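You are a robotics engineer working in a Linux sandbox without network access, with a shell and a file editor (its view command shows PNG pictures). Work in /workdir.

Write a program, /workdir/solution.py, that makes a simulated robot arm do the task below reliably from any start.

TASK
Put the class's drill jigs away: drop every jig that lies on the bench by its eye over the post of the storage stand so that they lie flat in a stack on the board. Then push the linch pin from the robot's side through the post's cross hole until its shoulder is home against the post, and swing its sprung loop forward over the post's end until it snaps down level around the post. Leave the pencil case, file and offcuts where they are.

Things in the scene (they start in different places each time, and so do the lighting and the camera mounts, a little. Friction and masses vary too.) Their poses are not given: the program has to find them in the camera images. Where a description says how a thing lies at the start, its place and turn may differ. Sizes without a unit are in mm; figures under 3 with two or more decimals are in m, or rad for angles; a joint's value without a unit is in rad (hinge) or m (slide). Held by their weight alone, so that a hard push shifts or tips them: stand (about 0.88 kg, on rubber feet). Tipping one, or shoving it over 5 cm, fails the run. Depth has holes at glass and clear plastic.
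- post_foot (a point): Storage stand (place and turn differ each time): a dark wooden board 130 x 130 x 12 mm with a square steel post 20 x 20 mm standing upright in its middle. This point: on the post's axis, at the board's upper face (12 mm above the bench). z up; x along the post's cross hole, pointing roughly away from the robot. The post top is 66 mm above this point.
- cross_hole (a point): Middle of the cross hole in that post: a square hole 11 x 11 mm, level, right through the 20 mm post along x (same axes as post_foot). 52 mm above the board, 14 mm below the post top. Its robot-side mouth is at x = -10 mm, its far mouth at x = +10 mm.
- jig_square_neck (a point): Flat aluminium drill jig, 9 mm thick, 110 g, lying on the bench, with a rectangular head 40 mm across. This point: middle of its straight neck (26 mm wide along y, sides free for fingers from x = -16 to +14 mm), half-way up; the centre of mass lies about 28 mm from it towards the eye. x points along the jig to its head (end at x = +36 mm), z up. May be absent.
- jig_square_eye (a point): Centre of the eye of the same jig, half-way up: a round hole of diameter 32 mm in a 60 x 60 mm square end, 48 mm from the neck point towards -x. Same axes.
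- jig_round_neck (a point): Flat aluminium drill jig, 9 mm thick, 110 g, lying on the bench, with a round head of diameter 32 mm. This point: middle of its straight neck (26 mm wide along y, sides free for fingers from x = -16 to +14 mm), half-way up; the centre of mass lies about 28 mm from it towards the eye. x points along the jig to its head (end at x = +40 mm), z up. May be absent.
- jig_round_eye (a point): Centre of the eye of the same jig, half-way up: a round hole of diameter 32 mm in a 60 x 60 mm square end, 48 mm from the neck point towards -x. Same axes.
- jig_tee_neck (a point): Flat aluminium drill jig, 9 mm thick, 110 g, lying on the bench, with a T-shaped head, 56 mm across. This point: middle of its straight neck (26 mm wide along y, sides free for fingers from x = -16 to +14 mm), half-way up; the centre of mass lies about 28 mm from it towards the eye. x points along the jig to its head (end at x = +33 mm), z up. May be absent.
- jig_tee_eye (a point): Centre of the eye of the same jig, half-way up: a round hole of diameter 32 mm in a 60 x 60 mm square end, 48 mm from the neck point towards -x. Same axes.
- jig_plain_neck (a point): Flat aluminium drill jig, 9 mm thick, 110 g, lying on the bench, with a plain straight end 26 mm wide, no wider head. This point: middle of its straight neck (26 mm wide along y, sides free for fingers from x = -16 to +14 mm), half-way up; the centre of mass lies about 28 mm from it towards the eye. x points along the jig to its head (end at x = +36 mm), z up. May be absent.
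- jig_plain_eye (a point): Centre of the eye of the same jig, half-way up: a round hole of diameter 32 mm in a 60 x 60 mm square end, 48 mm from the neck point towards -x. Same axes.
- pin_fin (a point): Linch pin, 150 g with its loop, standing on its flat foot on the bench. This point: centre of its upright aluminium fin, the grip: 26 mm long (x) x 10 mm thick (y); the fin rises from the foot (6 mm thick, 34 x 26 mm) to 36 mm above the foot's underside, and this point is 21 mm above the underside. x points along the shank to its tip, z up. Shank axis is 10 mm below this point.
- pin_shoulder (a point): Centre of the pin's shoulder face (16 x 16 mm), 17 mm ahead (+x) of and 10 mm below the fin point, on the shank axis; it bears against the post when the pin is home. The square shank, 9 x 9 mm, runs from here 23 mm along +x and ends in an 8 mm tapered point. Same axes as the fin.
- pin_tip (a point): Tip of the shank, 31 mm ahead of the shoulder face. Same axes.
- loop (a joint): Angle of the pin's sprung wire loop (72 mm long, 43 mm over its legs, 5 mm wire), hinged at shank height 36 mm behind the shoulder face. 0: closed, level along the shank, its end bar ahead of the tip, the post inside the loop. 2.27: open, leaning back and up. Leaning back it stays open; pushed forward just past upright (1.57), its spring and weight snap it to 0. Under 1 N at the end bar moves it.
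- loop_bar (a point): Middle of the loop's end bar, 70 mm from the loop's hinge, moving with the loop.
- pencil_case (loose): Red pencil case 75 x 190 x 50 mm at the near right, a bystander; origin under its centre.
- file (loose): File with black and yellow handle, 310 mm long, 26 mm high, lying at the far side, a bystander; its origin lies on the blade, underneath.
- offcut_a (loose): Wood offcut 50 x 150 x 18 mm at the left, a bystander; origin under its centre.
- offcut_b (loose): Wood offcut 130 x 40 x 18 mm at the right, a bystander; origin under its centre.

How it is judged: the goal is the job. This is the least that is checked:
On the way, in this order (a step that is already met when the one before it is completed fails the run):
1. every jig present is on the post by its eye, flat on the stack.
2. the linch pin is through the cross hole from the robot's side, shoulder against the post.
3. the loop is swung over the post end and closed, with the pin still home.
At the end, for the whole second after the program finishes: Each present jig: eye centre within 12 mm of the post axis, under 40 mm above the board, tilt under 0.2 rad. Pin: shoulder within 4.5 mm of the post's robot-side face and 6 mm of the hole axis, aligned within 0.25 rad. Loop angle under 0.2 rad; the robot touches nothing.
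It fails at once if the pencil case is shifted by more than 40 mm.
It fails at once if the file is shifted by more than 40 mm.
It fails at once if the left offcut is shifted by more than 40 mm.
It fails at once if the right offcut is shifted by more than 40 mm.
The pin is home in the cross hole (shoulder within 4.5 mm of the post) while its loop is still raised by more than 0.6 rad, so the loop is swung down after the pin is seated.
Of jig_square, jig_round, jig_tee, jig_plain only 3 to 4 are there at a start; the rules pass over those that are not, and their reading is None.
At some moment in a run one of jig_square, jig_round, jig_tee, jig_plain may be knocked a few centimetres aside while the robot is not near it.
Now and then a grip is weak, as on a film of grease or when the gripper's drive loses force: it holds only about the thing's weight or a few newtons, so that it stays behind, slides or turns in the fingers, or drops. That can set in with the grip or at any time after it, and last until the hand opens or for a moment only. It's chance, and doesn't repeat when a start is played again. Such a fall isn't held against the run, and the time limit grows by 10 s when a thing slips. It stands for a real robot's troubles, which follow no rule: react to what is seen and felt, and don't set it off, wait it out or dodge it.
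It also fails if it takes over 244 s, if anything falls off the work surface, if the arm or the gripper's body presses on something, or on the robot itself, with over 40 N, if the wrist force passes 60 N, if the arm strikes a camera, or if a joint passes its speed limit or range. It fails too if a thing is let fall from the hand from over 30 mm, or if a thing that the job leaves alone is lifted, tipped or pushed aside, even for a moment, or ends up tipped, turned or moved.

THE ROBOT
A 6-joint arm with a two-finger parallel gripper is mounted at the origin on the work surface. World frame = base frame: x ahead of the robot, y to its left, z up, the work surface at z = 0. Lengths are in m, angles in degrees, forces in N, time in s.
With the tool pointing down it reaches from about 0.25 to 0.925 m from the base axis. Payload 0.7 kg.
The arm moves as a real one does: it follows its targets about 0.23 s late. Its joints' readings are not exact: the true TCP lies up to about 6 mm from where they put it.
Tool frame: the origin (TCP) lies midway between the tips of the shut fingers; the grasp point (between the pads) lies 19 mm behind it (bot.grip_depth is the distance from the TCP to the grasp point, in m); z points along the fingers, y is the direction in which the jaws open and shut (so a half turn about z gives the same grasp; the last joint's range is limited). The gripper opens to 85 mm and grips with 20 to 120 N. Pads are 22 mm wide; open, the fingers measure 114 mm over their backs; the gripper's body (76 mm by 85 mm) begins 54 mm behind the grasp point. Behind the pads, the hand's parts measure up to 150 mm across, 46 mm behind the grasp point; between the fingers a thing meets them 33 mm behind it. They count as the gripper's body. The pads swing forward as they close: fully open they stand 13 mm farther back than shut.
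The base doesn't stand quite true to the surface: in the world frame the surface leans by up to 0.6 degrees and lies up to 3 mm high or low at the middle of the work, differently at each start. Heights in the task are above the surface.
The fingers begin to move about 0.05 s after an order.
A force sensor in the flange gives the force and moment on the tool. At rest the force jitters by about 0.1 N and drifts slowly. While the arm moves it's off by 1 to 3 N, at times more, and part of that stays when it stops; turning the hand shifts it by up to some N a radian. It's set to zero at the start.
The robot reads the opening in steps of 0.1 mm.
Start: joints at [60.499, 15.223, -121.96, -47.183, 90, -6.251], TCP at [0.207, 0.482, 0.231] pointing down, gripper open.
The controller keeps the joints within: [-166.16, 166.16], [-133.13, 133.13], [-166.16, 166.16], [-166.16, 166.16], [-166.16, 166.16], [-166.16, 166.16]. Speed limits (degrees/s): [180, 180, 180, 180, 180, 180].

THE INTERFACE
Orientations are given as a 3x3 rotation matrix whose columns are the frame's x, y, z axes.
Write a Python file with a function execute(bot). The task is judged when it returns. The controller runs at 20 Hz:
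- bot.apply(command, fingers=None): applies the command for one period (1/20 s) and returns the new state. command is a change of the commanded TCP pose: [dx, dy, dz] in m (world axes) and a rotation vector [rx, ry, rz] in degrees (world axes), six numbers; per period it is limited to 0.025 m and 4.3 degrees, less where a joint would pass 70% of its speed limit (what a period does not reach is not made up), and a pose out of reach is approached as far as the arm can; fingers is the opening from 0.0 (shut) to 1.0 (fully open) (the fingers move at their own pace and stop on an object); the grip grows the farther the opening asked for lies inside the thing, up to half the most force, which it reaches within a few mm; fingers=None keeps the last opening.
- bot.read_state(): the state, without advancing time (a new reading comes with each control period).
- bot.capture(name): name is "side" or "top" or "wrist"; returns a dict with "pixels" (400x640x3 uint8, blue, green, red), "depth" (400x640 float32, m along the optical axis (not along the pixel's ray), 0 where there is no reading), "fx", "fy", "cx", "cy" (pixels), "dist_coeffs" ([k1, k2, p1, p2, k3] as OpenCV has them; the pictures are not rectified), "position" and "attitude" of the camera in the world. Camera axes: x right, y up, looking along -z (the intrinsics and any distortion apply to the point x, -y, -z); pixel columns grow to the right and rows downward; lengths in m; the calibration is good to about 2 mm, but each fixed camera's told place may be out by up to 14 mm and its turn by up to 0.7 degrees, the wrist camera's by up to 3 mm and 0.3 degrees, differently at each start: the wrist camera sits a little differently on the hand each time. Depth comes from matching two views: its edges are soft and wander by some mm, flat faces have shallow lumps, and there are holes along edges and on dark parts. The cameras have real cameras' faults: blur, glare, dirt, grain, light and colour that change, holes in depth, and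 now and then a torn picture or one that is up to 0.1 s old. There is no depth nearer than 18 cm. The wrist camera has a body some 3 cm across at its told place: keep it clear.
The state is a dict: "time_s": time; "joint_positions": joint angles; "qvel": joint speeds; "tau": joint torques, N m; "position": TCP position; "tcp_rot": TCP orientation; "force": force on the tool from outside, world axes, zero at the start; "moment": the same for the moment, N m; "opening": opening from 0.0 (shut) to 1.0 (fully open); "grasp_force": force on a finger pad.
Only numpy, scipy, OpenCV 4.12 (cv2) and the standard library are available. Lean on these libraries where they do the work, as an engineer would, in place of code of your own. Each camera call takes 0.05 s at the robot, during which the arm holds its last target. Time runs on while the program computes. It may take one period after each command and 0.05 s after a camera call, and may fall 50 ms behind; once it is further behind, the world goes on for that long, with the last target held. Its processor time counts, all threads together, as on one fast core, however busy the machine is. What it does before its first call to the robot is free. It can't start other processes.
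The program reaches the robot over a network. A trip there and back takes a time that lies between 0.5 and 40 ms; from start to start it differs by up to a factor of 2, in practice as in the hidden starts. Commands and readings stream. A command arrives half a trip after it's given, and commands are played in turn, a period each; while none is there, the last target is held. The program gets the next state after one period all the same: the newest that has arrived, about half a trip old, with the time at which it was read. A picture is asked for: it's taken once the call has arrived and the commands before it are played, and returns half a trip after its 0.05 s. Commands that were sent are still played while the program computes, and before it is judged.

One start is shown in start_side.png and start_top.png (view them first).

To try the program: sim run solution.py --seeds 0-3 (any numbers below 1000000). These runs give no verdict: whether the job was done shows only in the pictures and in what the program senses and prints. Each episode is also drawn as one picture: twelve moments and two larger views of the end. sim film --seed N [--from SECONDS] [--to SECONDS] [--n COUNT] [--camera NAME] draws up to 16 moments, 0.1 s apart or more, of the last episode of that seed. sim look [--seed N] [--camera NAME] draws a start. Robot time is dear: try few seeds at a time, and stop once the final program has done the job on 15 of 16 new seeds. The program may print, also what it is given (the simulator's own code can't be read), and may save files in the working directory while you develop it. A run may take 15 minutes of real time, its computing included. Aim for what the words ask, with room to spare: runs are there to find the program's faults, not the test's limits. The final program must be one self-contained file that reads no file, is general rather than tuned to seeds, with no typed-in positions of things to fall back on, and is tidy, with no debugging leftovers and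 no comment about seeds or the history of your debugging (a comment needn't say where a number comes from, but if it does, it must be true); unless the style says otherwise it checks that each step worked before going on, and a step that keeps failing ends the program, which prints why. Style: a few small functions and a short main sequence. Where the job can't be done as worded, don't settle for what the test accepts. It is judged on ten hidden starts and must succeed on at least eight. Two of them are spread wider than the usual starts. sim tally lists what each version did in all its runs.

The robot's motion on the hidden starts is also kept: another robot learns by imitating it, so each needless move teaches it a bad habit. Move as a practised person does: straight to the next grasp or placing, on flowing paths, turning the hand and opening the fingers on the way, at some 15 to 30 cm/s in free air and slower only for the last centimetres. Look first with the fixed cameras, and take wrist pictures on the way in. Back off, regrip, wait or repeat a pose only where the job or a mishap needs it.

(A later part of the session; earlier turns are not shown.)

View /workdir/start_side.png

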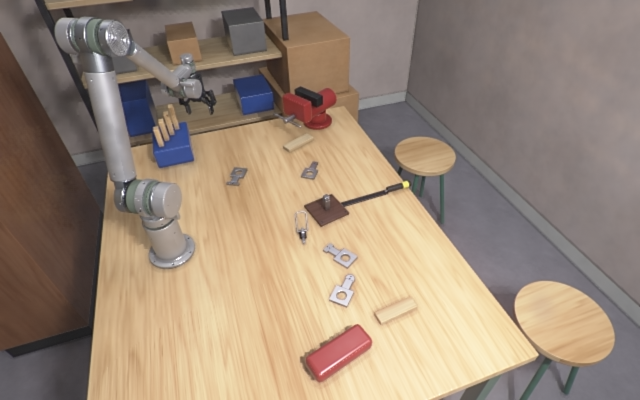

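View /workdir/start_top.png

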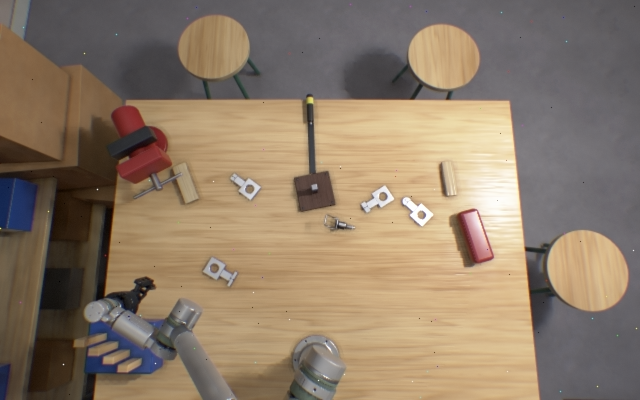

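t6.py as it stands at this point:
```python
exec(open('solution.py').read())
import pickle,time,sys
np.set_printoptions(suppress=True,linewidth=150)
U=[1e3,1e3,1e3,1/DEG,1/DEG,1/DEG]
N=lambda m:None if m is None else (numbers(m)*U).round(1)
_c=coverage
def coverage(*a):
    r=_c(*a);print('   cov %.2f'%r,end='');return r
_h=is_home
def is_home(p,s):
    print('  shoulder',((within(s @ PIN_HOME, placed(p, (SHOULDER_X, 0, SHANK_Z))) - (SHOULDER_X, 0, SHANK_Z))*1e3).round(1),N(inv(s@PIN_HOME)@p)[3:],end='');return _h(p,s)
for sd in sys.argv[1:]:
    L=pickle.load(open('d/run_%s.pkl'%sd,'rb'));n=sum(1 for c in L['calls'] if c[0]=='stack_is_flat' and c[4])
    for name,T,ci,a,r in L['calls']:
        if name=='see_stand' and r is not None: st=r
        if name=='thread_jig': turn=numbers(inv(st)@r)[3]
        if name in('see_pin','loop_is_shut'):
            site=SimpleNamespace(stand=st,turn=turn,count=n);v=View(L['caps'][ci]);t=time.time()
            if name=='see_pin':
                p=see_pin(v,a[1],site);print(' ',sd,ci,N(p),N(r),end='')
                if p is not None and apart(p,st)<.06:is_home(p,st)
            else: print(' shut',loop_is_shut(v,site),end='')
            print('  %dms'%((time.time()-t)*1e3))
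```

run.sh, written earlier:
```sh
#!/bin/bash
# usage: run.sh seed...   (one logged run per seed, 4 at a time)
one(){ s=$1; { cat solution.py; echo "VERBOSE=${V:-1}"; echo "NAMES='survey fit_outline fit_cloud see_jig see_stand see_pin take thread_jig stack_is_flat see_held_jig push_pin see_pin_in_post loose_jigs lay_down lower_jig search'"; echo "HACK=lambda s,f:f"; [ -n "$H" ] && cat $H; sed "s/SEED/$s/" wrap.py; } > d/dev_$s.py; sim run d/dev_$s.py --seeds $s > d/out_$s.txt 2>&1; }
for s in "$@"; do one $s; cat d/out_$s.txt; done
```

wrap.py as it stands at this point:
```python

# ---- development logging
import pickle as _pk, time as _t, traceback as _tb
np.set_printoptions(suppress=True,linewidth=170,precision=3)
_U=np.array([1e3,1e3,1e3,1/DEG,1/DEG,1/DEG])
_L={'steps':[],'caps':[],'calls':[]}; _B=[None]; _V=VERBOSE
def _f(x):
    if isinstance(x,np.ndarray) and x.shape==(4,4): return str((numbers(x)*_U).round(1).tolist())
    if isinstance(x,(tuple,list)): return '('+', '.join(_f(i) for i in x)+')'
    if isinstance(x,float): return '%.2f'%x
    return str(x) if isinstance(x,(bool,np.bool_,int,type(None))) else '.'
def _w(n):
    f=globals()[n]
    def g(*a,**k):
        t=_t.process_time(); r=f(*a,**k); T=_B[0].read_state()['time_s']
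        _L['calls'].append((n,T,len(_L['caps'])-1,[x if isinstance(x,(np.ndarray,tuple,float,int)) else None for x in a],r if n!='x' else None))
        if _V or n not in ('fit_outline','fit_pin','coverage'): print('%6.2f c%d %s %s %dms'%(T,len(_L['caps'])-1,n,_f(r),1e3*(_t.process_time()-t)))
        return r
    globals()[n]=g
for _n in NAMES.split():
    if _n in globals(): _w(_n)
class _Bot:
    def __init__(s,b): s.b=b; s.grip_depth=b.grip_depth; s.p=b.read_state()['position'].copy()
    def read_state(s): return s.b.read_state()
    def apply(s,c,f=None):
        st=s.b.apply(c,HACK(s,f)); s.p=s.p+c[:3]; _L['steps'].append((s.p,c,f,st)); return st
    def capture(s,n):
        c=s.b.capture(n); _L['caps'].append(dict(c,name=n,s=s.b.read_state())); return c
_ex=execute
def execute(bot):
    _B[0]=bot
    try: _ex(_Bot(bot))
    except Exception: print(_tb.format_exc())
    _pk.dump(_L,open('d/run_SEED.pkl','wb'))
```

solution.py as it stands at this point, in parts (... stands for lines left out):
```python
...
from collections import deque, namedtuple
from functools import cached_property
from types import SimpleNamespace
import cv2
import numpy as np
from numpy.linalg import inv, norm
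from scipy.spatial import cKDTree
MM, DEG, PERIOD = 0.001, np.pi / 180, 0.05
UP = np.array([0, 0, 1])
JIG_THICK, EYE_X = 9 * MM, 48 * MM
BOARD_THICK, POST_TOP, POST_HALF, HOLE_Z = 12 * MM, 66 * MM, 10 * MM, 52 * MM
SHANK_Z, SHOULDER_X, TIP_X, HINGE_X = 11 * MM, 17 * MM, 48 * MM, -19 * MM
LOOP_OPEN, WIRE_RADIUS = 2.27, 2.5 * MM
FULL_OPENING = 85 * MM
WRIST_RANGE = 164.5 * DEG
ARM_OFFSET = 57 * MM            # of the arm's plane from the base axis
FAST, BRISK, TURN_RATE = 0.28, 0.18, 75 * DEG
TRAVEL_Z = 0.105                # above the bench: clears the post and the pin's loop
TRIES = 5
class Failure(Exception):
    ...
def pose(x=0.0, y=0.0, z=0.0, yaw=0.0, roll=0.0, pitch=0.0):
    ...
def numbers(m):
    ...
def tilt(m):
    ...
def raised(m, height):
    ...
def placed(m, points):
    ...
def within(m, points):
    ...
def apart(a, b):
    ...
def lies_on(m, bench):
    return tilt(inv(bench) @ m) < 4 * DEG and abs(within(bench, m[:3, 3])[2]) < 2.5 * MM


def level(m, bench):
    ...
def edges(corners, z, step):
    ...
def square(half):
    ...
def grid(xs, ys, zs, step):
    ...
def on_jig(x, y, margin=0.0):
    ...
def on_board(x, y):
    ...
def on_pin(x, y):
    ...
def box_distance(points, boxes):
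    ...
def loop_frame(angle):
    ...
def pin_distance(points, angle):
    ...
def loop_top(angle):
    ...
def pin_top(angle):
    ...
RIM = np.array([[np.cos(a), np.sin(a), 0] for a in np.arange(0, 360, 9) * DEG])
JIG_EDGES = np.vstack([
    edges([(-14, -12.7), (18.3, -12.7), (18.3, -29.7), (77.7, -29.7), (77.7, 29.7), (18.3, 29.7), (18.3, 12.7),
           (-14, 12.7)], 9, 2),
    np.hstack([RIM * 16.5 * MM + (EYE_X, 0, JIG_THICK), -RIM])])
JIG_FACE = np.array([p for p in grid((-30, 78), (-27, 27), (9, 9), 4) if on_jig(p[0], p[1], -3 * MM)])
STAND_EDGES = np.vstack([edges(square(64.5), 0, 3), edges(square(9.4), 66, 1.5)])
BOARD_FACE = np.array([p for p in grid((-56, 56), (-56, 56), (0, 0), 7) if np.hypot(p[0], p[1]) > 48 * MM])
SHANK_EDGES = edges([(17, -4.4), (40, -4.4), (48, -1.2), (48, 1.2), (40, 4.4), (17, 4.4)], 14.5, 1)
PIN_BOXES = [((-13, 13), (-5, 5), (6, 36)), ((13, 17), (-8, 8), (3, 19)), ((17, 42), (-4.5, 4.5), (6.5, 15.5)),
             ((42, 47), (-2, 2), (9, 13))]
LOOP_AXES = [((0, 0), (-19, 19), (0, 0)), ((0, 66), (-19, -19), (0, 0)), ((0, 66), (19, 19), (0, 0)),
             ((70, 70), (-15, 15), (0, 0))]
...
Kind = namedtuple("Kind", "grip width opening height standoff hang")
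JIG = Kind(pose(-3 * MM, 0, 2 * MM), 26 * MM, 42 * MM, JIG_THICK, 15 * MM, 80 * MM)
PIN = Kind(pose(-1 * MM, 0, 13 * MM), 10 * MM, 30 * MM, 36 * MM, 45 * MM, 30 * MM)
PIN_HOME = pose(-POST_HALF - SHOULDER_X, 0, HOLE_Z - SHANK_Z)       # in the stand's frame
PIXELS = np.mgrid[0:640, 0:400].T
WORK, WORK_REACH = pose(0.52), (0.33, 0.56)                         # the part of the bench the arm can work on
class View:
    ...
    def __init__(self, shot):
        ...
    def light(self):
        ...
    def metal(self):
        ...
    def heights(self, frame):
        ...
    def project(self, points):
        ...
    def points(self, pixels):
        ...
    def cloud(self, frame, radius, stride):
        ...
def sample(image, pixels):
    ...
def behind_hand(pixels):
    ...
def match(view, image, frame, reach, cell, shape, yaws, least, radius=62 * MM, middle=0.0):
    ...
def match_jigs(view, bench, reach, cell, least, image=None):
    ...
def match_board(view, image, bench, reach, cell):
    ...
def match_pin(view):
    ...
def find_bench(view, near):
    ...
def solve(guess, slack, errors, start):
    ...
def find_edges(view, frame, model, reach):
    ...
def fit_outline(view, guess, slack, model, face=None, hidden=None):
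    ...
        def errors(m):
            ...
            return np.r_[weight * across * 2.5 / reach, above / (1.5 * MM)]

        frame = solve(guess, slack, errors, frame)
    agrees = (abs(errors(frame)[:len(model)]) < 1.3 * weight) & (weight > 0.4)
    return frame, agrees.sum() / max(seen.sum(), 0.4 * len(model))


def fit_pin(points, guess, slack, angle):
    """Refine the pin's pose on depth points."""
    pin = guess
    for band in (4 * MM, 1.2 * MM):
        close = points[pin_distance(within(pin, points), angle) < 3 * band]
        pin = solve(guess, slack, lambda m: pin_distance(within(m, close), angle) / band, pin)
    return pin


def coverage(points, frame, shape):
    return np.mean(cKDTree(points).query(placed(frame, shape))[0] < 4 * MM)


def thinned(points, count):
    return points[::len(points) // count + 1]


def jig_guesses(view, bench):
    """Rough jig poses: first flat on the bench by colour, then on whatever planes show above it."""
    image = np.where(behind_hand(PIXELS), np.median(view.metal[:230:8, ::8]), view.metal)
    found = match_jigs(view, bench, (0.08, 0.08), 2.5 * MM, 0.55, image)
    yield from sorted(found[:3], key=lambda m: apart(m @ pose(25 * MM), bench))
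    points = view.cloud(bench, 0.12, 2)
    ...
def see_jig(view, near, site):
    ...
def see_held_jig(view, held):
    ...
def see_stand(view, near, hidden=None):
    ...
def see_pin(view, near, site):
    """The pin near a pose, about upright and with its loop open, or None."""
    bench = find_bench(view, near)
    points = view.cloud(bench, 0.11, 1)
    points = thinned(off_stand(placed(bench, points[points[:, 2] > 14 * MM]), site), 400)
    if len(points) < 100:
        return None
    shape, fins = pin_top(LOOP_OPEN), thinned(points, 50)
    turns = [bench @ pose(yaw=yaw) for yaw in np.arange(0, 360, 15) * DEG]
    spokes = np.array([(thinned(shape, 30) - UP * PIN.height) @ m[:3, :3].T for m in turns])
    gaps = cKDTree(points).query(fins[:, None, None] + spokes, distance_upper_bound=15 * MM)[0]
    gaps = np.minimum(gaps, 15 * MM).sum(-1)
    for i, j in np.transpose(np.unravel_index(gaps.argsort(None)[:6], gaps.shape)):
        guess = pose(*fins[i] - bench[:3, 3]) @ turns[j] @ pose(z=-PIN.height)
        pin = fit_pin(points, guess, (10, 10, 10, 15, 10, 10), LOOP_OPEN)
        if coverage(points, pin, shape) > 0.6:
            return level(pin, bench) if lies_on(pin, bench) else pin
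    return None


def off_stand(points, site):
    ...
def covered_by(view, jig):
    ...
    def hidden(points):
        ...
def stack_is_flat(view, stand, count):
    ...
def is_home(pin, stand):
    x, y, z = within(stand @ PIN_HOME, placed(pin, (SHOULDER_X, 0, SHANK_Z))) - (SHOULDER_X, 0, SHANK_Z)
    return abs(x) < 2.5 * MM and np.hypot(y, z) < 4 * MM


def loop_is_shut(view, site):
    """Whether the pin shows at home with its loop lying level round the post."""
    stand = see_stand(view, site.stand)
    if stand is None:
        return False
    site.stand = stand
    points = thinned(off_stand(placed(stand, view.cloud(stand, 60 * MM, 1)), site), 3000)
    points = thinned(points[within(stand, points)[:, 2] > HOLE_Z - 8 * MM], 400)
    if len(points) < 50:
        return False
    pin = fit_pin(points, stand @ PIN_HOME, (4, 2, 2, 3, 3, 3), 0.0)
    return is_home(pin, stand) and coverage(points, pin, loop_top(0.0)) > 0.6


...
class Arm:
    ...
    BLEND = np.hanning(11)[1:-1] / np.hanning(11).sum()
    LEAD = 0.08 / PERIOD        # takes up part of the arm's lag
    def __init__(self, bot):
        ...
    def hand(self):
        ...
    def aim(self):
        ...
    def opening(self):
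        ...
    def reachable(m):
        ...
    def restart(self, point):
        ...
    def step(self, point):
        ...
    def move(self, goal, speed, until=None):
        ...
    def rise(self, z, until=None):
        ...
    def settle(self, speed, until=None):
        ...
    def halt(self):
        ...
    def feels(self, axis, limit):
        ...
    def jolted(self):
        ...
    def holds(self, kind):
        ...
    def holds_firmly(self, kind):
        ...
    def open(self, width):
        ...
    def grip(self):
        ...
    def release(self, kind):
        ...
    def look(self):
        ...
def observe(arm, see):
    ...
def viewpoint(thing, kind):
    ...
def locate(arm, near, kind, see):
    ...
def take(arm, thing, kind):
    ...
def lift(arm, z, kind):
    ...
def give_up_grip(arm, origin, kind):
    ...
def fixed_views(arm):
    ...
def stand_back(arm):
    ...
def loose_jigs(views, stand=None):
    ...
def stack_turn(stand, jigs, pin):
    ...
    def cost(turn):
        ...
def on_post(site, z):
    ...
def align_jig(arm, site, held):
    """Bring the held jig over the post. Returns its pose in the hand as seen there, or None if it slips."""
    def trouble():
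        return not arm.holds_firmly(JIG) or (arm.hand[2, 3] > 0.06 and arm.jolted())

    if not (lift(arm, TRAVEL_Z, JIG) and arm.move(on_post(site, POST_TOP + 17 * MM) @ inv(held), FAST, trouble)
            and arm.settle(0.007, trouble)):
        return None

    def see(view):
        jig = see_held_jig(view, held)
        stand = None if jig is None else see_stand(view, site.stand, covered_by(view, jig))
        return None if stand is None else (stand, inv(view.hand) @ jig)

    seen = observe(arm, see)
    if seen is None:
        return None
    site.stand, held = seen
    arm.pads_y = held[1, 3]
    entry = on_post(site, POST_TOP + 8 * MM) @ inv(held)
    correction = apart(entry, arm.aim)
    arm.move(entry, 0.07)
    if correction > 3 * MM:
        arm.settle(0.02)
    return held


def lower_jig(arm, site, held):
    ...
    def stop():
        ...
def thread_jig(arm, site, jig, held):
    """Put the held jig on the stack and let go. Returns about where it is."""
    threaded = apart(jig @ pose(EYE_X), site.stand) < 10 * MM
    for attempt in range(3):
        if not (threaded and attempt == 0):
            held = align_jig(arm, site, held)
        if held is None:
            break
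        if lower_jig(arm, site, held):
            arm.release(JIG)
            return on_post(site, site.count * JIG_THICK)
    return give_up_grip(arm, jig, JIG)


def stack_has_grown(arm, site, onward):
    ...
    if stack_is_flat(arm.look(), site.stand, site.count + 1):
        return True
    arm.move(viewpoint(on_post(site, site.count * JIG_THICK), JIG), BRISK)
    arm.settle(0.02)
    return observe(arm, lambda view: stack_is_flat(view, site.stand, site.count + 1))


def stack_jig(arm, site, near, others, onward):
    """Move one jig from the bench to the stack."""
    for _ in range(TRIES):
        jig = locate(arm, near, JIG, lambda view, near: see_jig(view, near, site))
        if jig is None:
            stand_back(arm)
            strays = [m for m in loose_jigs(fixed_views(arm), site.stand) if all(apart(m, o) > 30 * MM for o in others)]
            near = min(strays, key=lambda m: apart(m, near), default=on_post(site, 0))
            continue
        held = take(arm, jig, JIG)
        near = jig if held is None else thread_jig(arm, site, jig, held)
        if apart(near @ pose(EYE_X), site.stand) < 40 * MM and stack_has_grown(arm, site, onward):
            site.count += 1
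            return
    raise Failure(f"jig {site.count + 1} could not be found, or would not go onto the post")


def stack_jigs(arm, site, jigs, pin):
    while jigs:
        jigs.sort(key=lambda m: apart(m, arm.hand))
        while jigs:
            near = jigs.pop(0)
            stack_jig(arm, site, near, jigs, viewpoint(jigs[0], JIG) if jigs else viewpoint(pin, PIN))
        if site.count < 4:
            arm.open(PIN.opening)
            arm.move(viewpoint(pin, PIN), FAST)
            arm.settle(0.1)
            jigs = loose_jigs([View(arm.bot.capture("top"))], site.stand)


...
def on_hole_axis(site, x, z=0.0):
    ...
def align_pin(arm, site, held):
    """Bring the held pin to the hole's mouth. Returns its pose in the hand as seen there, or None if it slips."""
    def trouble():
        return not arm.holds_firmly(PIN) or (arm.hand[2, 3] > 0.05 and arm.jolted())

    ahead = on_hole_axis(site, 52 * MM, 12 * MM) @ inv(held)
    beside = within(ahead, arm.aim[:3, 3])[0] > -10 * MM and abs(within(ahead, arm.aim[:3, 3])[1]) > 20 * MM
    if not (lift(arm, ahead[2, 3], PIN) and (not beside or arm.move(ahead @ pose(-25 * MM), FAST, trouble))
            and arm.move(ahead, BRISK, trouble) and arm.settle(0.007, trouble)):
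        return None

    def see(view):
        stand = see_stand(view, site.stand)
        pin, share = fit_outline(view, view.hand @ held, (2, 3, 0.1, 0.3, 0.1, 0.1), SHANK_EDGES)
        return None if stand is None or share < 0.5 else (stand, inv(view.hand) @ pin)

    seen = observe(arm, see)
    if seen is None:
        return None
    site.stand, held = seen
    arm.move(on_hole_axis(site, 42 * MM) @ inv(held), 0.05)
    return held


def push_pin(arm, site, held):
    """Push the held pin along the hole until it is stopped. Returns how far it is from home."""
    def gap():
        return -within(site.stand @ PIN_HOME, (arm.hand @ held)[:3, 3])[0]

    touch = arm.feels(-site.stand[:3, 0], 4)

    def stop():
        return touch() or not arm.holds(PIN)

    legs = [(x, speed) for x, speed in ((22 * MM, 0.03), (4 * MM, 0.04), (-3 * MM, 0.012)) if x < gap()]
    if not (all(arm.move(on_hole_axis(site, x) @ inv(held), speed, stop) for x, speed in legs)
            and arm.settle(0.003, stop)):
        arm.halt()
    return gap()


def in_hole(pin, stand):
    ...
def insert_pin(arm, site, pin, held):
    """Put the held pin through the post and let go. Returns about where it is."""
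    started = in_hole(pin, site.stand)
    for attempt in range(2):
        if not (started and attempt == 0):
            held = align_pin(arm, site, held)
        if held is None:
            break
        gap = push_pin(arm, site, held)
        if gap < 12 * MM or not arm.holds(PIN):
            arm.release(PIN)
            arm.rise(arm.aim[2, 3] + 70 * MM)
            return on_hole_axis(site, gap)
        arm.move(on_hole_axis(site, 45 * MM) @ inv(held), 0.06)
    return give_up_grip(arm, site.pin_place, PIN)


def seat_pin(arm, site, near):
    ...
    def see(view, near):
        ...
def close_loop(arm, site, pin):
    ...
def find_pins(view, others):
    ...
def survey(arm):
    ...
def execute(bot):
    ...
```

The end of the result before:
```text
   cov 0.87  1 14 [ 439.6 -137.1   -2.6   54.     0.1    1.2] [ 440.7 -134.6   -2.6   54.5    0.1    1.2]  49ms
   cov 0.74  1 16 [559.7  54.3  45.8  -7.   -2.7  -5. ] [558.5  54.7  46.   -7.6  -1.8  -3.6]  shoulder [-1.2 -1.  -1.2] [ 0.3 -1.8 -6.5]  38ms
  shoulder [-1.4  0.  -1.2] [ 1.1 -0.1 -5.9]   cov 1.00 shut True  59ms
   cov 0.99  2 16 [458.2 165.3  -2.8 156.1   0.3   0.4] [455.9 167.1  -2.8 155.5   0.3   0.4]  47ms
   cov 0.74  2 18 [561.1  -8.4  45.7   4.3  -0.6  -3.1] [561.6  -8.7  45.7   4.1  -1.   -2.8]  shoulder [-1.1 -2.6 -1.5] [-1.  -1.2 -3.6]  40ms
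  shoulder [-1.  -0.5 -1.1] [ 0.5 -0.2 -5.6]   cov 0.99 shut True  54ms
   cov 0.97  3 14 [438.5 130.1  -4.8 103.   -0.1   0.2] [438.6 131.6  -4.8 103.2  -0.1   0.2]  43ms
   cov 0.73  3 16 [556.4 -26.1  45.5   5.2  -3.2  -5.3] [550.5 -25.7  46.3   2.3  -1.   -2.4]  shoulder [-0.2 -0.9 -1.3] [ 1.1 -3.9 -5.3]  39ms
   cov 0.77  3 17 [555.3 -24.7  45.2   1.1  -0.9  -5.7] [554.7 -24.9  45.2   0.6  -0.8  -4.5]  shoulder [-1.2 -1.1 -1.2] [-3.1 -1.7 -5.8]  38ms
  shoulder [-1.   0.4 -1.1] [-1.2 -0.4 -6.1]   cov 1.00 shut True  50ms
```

```bash
cd /workdir; sed -i 's/return abs(x) < 2.5 \* MM and np.hypot(y, z) < 4 \* MM/return abs(x) < 3.2 * MM and np.hypot(y, z) < 5 * MM/' solution.py
cat > hack.py <<'E'
import sys as _s
_ev={'i':0,'n':0,'on':0,'w':0,'fr':None}
def HACK(s,f):
    # EVENTS: (function, steps into it, opening mm, steps it lasts)
    e=_ev
    if e['on']>0:
        e['on']-=1
        if f: e['on']=0; return f
        return e['w']/85
    if e['i']>=len(EVENTS): return f
    fn,n,w,d=EVENTS[e['i']]; fr=_s._getframe()
    while fr and fr.f_code.co_name!=fn: fr=fr.f_back
    if fr is None: return f
    if fr is not e['fr']: e['fr']=fr; e['n']=0
    if e.get('used') is fr: return f
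    e['n']+=1
    if e['n']==n:
        e['i']+=1;e['on']=d;e['w']=w;e['used']=fr; print('   ** event',fn,n,w,d,s.read_state()['time_s'],s.read_state()['position']); return w/85
    return f
E
{ cat hack.py; echo "EVENTS=[('align_jig',26,25.95,5),('align_jig',30,30,6),('lower_jig',14,30,6),('lower_jig',2,30,6),('lower_jig',8,25.9,100),('align_pin',30,14,6),('push_pin',4,14,6)]"; } > h1.py; H=h1.py V=0 ./run.sh 4 | cut -c1-160
```

```text
seed 4: stopped at 109.75 s: the program stopped with an error, or used up its computing time (109.75 s, 0.4 s of it while the program computed)
  peaks (forces smoothed over 0.04 s; joint_speed as a share of its limit): {'wrist_N': 30.0, 'joint_speed': 0.55}
  printed:
    Traceback (most recent call last):
      File "/workdir/d/dev_4.py", line 1021, in execute
        _pk.dump(_L,open('d/run_4.pkl','wb'))
        ~~~~~~~~^^^^^^^^^^^^^^^^^^^^^^^^^^^^^
    OSError: [Errno 27] File too large
      0.33 c2 survey ([572.0, -28.0, 12.0, -10.0, -0.0, 0.0], ([611.5, -170.3, 0.0, -60.0, -0.0, 0.0], [429.0, 412.0, 0.0, 180.0, -0.0, 0.0], [592.6, 228.5, 0.0
      2.44 c3 see_jig [428.0, 411.5, -3.4, -178.8, -0.6, 0.7] 39ms
      3.94 c3 take [3.8, 0.0, -3.4, 0.0, -0.0, 0.0] 34ms
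       ** event align_jig 26 25.95 5 5.1917 [0.45  0.335 0.102]
      5.89 c3 give_up_grip [458.4, 294.5, 0.0, 151.6, -0.0, 0.0] 12ms
      5.89 c3 thread_jig [458.4, 294.5, 0.0, 151.6, -0.0, 0.0] 42ms
      6.81 c4 see_jig None 21ms
      6.86 c5 see_jig None 71ms
      6.92 c6 see_jig None 65ms
      8.77 c6 stand_back None 41ms
     10.62 c9 see_jig [494.4, 206.4, -3.3, 12.1, -0.3, 1.1] 39ms
     12.12 c9 take [2.2, 0.0, -3.3, 0.0, -0.0, 0.0] 33ms
       ** event align_jig 30 30 6 13.5667 [0.526 0.075 0.104]
     14.32 c9 give_up_grip [538.5, 44.2, 0.0, 58.5, -0.0, 0.0] 12ms
     14.32 c9 thread_jig [538.5, 44.2, 0.0, 58.5, -0.0, 0.0] 48ms
     15.28 c10 see_jig [549.4, 34.5, 9.5, 46.5, -9.5, 2.0] 27ms
     16.73 c10 take [2.6, 0.0, -3.2, 0.0, -0.0, 0.0] 30ms
     18.75 c11 see_held_jig [562.6, -72.5, 94.8, 79.0, 1.4, -0.1] 70ms
     18.82 c11 see_stand [580.3, -31.8, 8.4, -6.6, -0.2, 1.1] 46ms
       ** event lower_jig 14 30 6 20.175 [ 0.579 -0.084  0.075]
     20.73 c11 lower_jig True 27ms
     21.02 c11 thread_jig [574.8, -79.5, 8.6, 83.4, -0.2, 1.1] 222ms
     21.74 c12 stack_is_flat True 3ms
     23.21 c13 see_jig [608.2, 232.1, -4.6, 111.1, -0.5, 0.9] 39ms
     24.71 c13 take [2.9, 1.4, -3.3, 0.0, -0.0, 0.0] 33ms
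     27.12 c14 see_held_jig [576.8, -77.6, 92.5, 83.2, 2.3, 0.4] 20ms
     27.12 c14 see_stand [580.7, -31.0, 8.5, -6.1, -0.2, 1.1] 45ms
       ** event lower_jig 2 30 6 27.325 [ 0.578 -0.082  0.097]
     27.88 c14 lower_jig True 15ms
     28.18 c14 thread_jig [575.7, -78.7, 17.7, 83.9, -0.2, 1.1] 155ms
     28.53 c15 stack_is_flat True 4ms
     30.79 c16 see_jig [625.4, -171.3, -4.0, -57.8, 0.1, 1.0] 42ms
     32.29 c16 take [2.6, 1.5, -3.3, 0.0, -0.0, 0.0] 33ms
     35.70 c17 see_held_jig [577.2, -77.2, 91.1, 83.4, 2.0, 0.9] 18ms
     35.70 c17 see_stand [580.6, -31.5, 8.4, -6.2, -0.2, 1.1] 40ms
       ** event lower_jig 8 25.9 100 36.2 [ 0.579 -0.083  0.091]
     37.05 c17 lower_jig True 27ms
     37.20 c17 thread_jig [575.8, -79.2, 26.6, 83.8, -0.2, 1.1] 170ms
     37.96 c18 stack_is_flat True 2ms
     39.67 c19 see_jig [451.0, -430.7, -2.4, 35.8, 0.3, 0.9] 27ms
     41.17 c19 take [2.7, 1.8, -3.3, 0.0, -0.0, 0.0] 32ms
     45.23 c20 see_held_jig [576.4, -79.2, 90.7, 83.6, 1.2, 0.9] 17ms
     45.28 c20 see_stand [580.6, -31.7, 8.4, -6.2, -0.1, 1.1] 51ms
     46.58 c20 lower_jig True 28ms
     46.73 c20 thread_jig [575.9, -79.4, 35.6, 83.8, -0.1, 1.1] 201ms
     47.55 c21 stack_is_flat True 2ms
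     48.42 c22 see_pin [454.9, -108.0, -2.2, 61.6, -0.0, 1.1] 47ms
     48.42 c22 is_home False 0ms
     50.27 c22 take [0.6, 1.7, -13.9, 0.0, -0.0, 0.0] 37ms
       ** event align_pin 30 14 6 51.7167 [ 0.491 -0.047  0.079]
     52.42 c22 give_up_grip [495.9, -38.2, 0.0, 0.0, -0.0, 0.0] 12ms
     52.42 c22 insert_pin [495.9, -38.2, 0.0, 0.0, -0.0, 0.0] 46ms
     53.38 c23 see_pin [501.1, -30.5, 2.4, -1.8, 0.3, -0.6] 50ms
     53.38 c23 is_home False 0ms
     55.23 c23 take [0.6, 1.7, -13.8, 0.0, -0.0, 0.0] 38ms
     56.30 c24 see_stand [583.7, -31.6, 7.8, -6.4, 0.0, 1.1] 43ms
       ** event push_pin 4 14 6 56.9 [ 0.514 -0.026  0.072]
     57.50 c24 push_pin 0.03 18ms
     58.56 c25 see_stand [585.3, -31.8, 7.8, -6.5, 0.0, 1.1] 33ms
     59.61 c25 push_pin 0.04 14ms
     62.61 c25 give_up_grip [453.7, -108.3, 0.0, 61.6, -0.0, 0.0] 61ms
     62.61 c25 insert_pin [453.7, -108.3, 0.0, 61.6, -0.0, 0.0] 287ms
     63.92 c26 see_pin [450.4, -107.9, -0.0, 63.2, -4.9, 3.8] 54ms
     63.92 c26 is_home False 0ms
     65.82 c26 take [0.4, 1.7, -14.2, 0.0, -0.0, 0.0] 39ms
     68.08 c27 see_stand [587.1, -31.7, 7.7, -6.6, 0.0, 1.1] 47ms
     69.38 c27 push_pin 0.03 19ms
     70.43 c28 see_stand [589.2, -32.3, 7.7, -6.8, 0.0, 1.1] 39ms
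     71.48 c28 push_pin 0.04 16ms
     74.53 c28 give_up_grip [450.1, -107.1, 0.0, 63.2, -0.0, 0.0] 70ms
     74.53 c28 insert_pin [450.1, -107.1, 0.0, 63.2, -0.0, 0.0] 328ms
     75.84 c29 see_pin [445.0, -109.2, 0.3, 63.5, -6.3, 5.5] 40ms
     75.84 c29 is_home False 0ms
     77.69 c29 take [0.6, 1.7, -14.0, 0.0, -0.0, 0.0] 42ms
     79.91 c30 see_stand [589.7, -32.1, 7.8, -6.6, 0.0, 1.1] 43ms
     81.36 c30 push_pin 0.02 25ms
     82.58 c31 see_stand [590.2, -32.4, 7.8, -6.5, 0.0, 1.1] 45ms
     83.97 c31 push_pin 0.02 24ms
     87.17 c31 give_up_grip [445.3, -108.2, 0.0, 63.5, -0.0, 0.0] 61ms
     87.17 c31 insert_pin [445.3, -108.2, 0.0, 63.5, -0.0, 0.0] 350ms
     88.49 c32 see_pin [442.8, -105.1, 0.4, 64.0, -5.8, 5.9] 54ms
     88.49 c32 is_home False 0ms
     90.34 c32 take [0.6, 1.7, -14.0, 0.0, -0.0, 0.0] 48ms
     92.61 c33 see_stand [590.1, -32.3, 7.7, -6.6, 0.0, 1.1] 45ms
     93.81 c33 push_pin 0.03 19ms
     94.88 c34 see_stand [592.9, -32.7, 7.7, -6.8, 0.0, 1.1] 36ms
     95.92 c34 push_pin 0.04 18ms
     98.97 c34 give_up_grip [443.4, -104.3, 0.0, 64.0, -0.0, 0.0] 67ms
     98.97 c34 insert_pin [443.4, -104.3, 0.0, 64.0, -0.0, 0.0] 325ms
    100.28 c35 see_pin [439.9, -105.5, 1.1, 65.2, -6.5, 5.6] 64ms
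    100.28 c35 is_home False 0ms
    102.13 c35 take [0.6, 1.7, -14.0, 0.0, -0.0, 0.0] 51ms
    104.39 c36 see_stand [594.2, -33.0, 7.7, -6.6, 0.0, 1.1] 48ms
    105.89 c36 push_pin 0.02 30ms
    107.10 c37 see_stand [594.2, -33.0, 7.6, -6.6, 0.0, 1.1] 39ms
    109.20 c37 push_pin 0.00 41ms
    109.75 c37 insert_pin [566.7, -29.8, 49.2, -6.6, 0.0, 1.1] 326ms
    Stopped: the pin could not be found upright, or would not go home in the cross hole
seed 4 drawn, picture: /workdir/pics/film_14_4.png
1 run
```

```bash
cd /workdir; ls -la d/run_4.pkl; sim film --seed 4 --from 51.4 --to 66.4 --n 16 --camera wrist | sed 's/picture: //' | xargs -I{} cp {} pics/a.png; sim film --seed 4 --from 4.9 --to 6.5 --n 8 --camera wrist | sed 's/picture: //' | xargs -I{} cp {} pics/b.png
```

View /workdir/pics/a.png

View /workdir/pics/b.png

```text
-rw-r--r-- 1 agent agent 67108864 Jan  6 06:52 d/run_4.pkl
```

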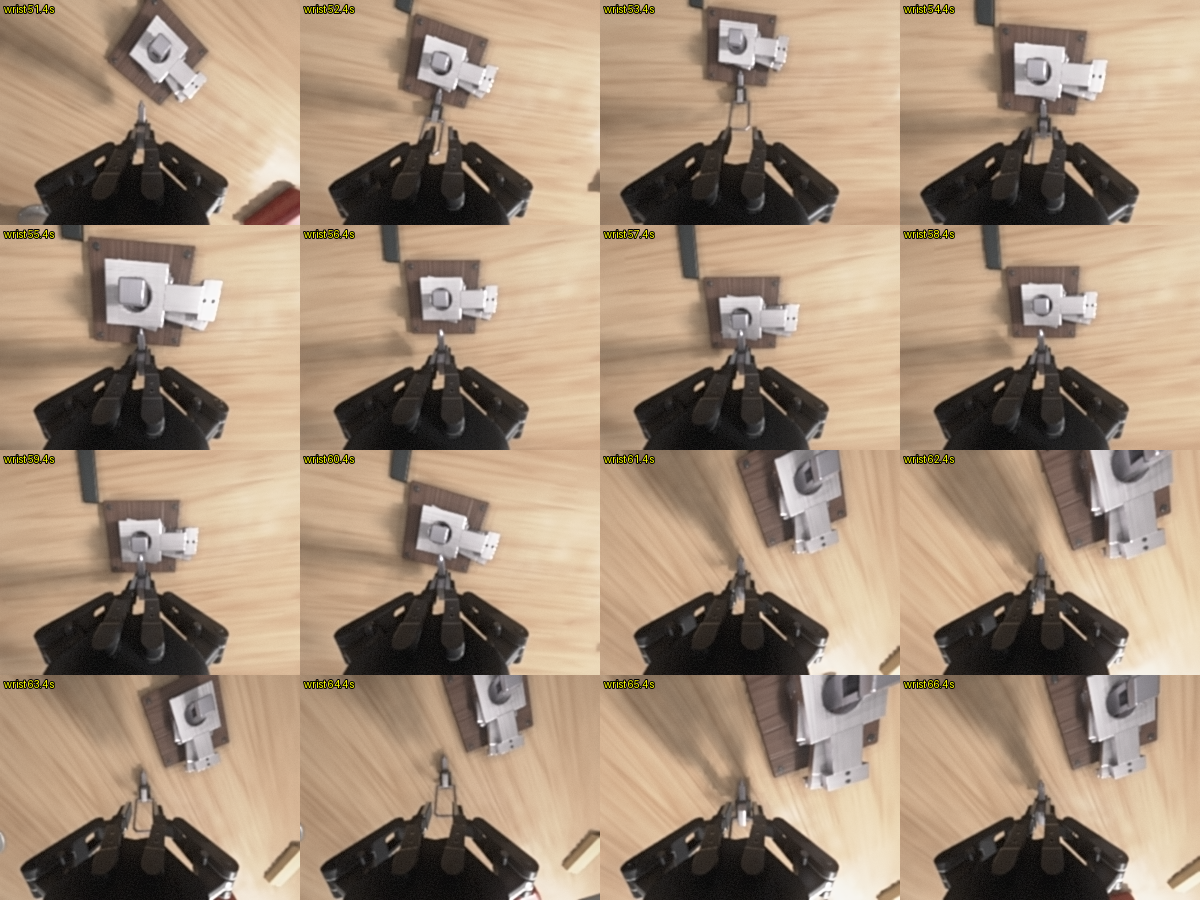

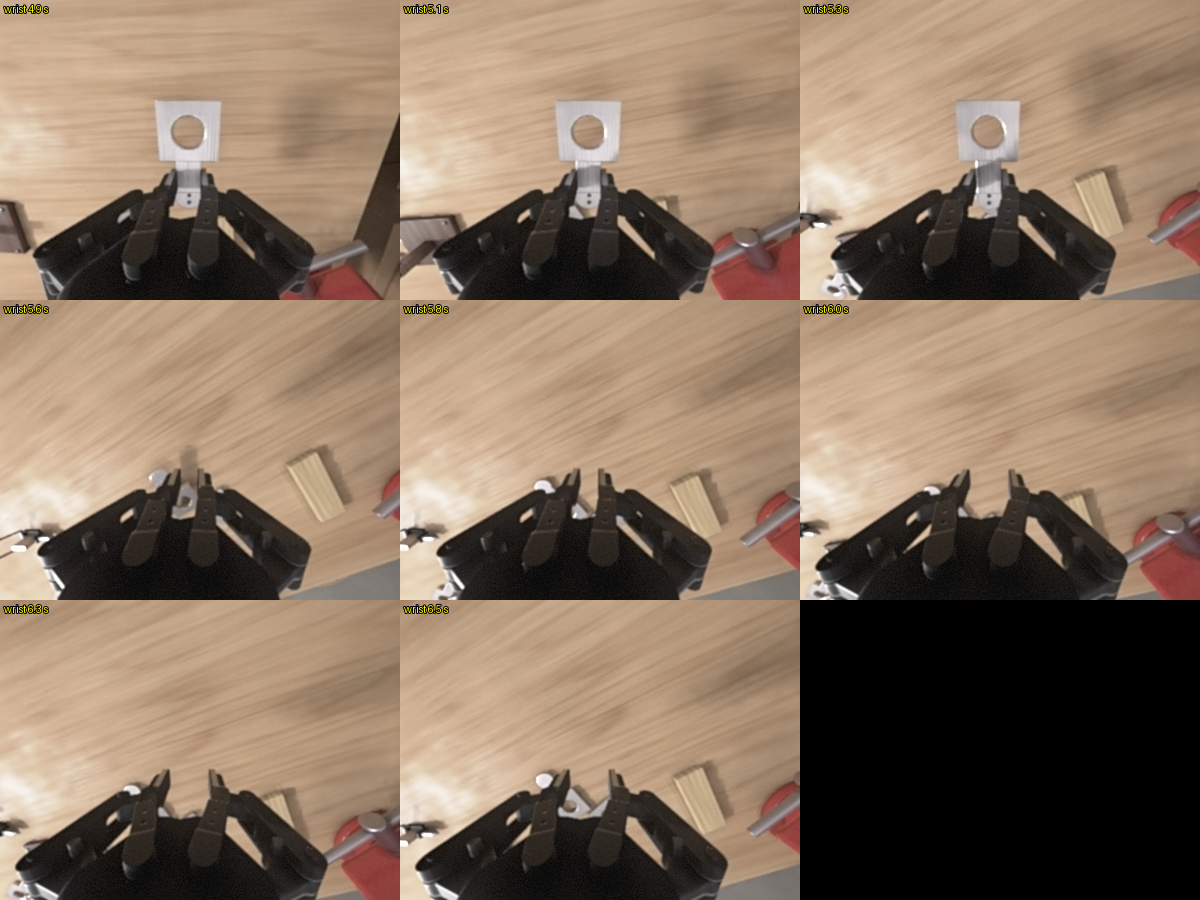

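```bash
cd /workdir; cat > ed.py <<'E'
s=open('solution.py').read()
def cut(a,b,new):
    global s
    i=s.index(a); j=s.index(b,i); s=s[:i]+new+s[j:]
def rep(a,b):
    global s
    assert s.count(a)==1,(a,s.count(a)); s=s.replace(a,b)
def save(): open('solution.py','w').write(s)
E
python3 - <<'E'
exec(open('ed.py').read())
cut("def fit_pin","def coverage",'''def fit_pin(points, guess, slack, angle):
    """Refine the pin's pose and its loop's angle on depth points."""
    pin = guess
    for band in (4 * MM, 2 * MM, 1.2 * MM):
        close = points[pin_distance(within(pin, points), angle) < 3 * band]
        pin = solve(guess, slack, lambda m: body_and_legs(within(m, close), angle) / band, pin)
        local = within(pin, points)
        angle = min(angle + np.arange(-15, 16) * DEG,
                    key=lambda a: np.minimum(abs(pin_distance(local, a)), 4 * MM).sum())
    return pin, angle


''')
cut("def fit_pin","def coverage",'''def fit_pin(points, guess, slack, angle):
    """Refine the pin's pose and its loop's angle on depth points."""
    pin = guess
    for band in (4 * MM, 2 * MM, 1.2 * MM):
        close = points[pin_distance(within(pin, points), loop_angle(within(pin, points), angle)) < 3 * band]
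        pin = solve(guess, slack, lambda m: pin_distance(within(m, close), loop_angle(within(m, close), angle)) / band, pin)
    return pin, loop_angle(within(pin, points), angle)


def loop_angle(points, about):
    """The loop's angle, within half a radian of a guess, from points in the pin's frame."""
    x, y, z = within(loop_frame(about), points).T
    turn = np.arctan2(z - WIRE_RADIUS * np.cos(about), x)
    wire = (abs(turn) < 0.5) & (abs(abs(y) - 19 * MM) < 6 * MM) & (abs(np.hypot(x, z) - 48 * MM) < 24 * MM)
    return about + (np.median(turn[wire]) if wire.any() else 0)


''')
rep('''        pin = fit_pin(points, guess, (10, 10, 10, 15, 10, 10), LOOP_OPEN)
        if coverage(points, pin, shape) > 0.6:
''','''        pin, angle = fit_pin(points, guess, (10, 10, 10, 15, 10, 10), LOOP_OPEN)
        if coverage(points, pin, pin_top(angle)) > 0.6:
''')
rep('''    shape, fins = pin_top(LOOP_OPEN), thinned(points, 50)''','''    shape, fins = thinned(pin_top(LOOP_OPEN), 30), thinned(points, 50)''')
rep("(thinned(shape, 30) - UP","(shape - UP")
rep("pin = fit_pin(points, stand @ PIN_HOME, (4, 2, 2, 3, 3, 3), 0.0)","pin, angle = fit_pin(points, stand @ PIN_HOME, (4, 2, 2, 3, 3, 3), 0.0)")
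rep("is_home(pin, stand) and coverage(points, pin, loop_top(0.0)) > 0.6","is_home(pin, stand) and angle < 0.15 and coverage(points, pin, loop_top(angle)) > 0.6")
rep("tilt(inv(bench) @ m) < 4 * DEG and abs(within(bench, m[:3, 3])[2]) < 2.5 * MM","tilt(inv(bench) @ m) < 5 * DEG and abs(within(bench, m[:3, 3])[2]) < 2 * MM")
cut("def stack_jig(","def stack_jigs",'''def stray_jig(arm, site, near, others):
    """Where the fixed cameras see a jig that is not one of the others; near if they see none."""
    strays = [m for m in loose_jigs(fixed_views(arm), site.stand) if all(apart(m, other) > 45 * MM for other in others)]
    return min(strays, key=lambda m: apart(m, near), default=near)


def stack_jig(arm, site, near, others, onward):
    """Move one jig from the bench to the stack."""
    for _ in range(TRIES):
        jig = locate(arm, near, JIG, lambda view, near: see_jig(view, near, site))
        if jig is None:
            stand_back(arm)
            near = stray_jig(arm, site, on_post(site, 0), others)
            continue
        held = take(arm, jig, JIG)
        near = jig if held is None else thread_jig(arm, site, jig, held)
        if apart(near @ pose(EYE_X), site.stand) < 40 * MM and stack_has_grown(arm, site, onward):
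            site.count += 1
            return
        if apart(near, jig) > 30 * MM:
            near = stray_jig(arm, site, near, others)
    raise Failure(f"jig {site.count + 1} could not be found, or would not go onto the post")


''')
rep('''    arm.move(on_hole_axis(site, 42 * MM) @ inv(held), 0.05)
    return held''','''    return held''')
rep('''    for attempt in range(2):
        if not (started and attempt == 0):
            held = align_pin(arm, site, held)
        if held is None:
            break
        gap''','''    for attempt, sag in enumerate((0, 3 * MM, -6 * MM)):      # if blocked, the pin may sit lower or higher in the grip
        if attempt or not started:
            held = align_pin(arm, site, held @ pose(z=-sag))
            if held is None:
                break
            arm.move(on_hole_axis(site, 42 * MM) @ inv(held), 0.05)
        gap''')
rep("(22 * MM, 0.03)","(22 * MM, 0.025)")
rep('''        if not (threaded and attempt == 0):
            held = align_jig(arm, site, held)
        if held is None:
            break''','''        if attempt or not threaded:
            held = align_jig(arm, site, held)
            if held is None:
                break''')
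save()
E
python3 t6.py 1 2 3
python3 - <<'E'
s=open('/workdir/wrap.py').read()
s=s.replace("_L['caps'].append(dict(c,name=n,s=s.b.read_state()))","_L['caps'].append(dict(c,name=n,s=s.b.read_state()))").replace("    _pk.dump(_L,open('d/run_SEED.pkl','wb'))","    for c in _L['caps'][46:]: c['depth']=c['pixels']=None\n    for c in _L['caps'][:46]: c['depth']=c['depth'].astype('f2') if len(_L['caps'])>32 else c['depth']\n    _pk.dump(_L,open('d/run_SEED.pkl','wb'))")
open('/workdir/wrap.py','w').write(s)
E
```

```text
   cov 0.88  1 14 [ 439.3 -136.9   -2.6   54.3    0.1    1.2] [ 440.7 -134.6   -2.6   54.5    0.1    1.2]  108ms
   cov 0.74  1 16 [559.5  54.6  45.8  -7.2  -2.9  -4.3] [558.5  54.7  46.   -7.6  -1.8  -3.6]  shoulder [-1.2 -0.8 -1.4] [ 0.1 -2.2 -5.8]  83ms
  shoulder [-1.3  0.1 -1. ] [ 1.  -0.1 -6.2]   cov 1.00 shut True  106ms
   cov 0.99  2 16 [457.8 165.1  -2.8 155.3   0.3   0.4] [455.9 167.1  -2.8 155.5   0.3   0.4]  91ms
   cov 0.74  2 18 [561.2  -8.5  45.7   4.3  -0.9  -3.4] [561.6  -8.7  45.7   4.1  -1.   -2.8]  shoulder [-1.1 -2.7 -1.4] [-1.  -1.5 -3.9]  84ms
  shoulder [-0.9 -0.5 -1.3] [ 0.4 -0.1 -5.2]   cov 0.99 shut True  95ms
   cov 0.97  3 14 [438.3 130.1  -4.8 102.7  -0.1   0.2] [438.6 131.6  -4.8 103.2  -0.1   0.2]  89ms
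   cov 0.74  3 16 [555.9 -24.9  45.3   2.4  -0.9  -6.2] [550.5 -25.7  46.3   2.3  -1.   -2.4]  shoulder [-0.9 -0.9 -1.1] [-1.7 -1.7 -6.4]  88ms
   cov 0.78  3 17 [555.2 -24.4  45.2   1.7  -0.9  -5.4] [554.7 -24.9  45.2   0.6  -0.8  -4.5]  shoulder [-1.2 -0.6 -1.3] [-2.5 -1.6 -5.5]  86ms
  shoulder [-1.   0.6 -1.3] [-1.5 -0.1 -6. ]   cov 1.00 shut True  95ms
```

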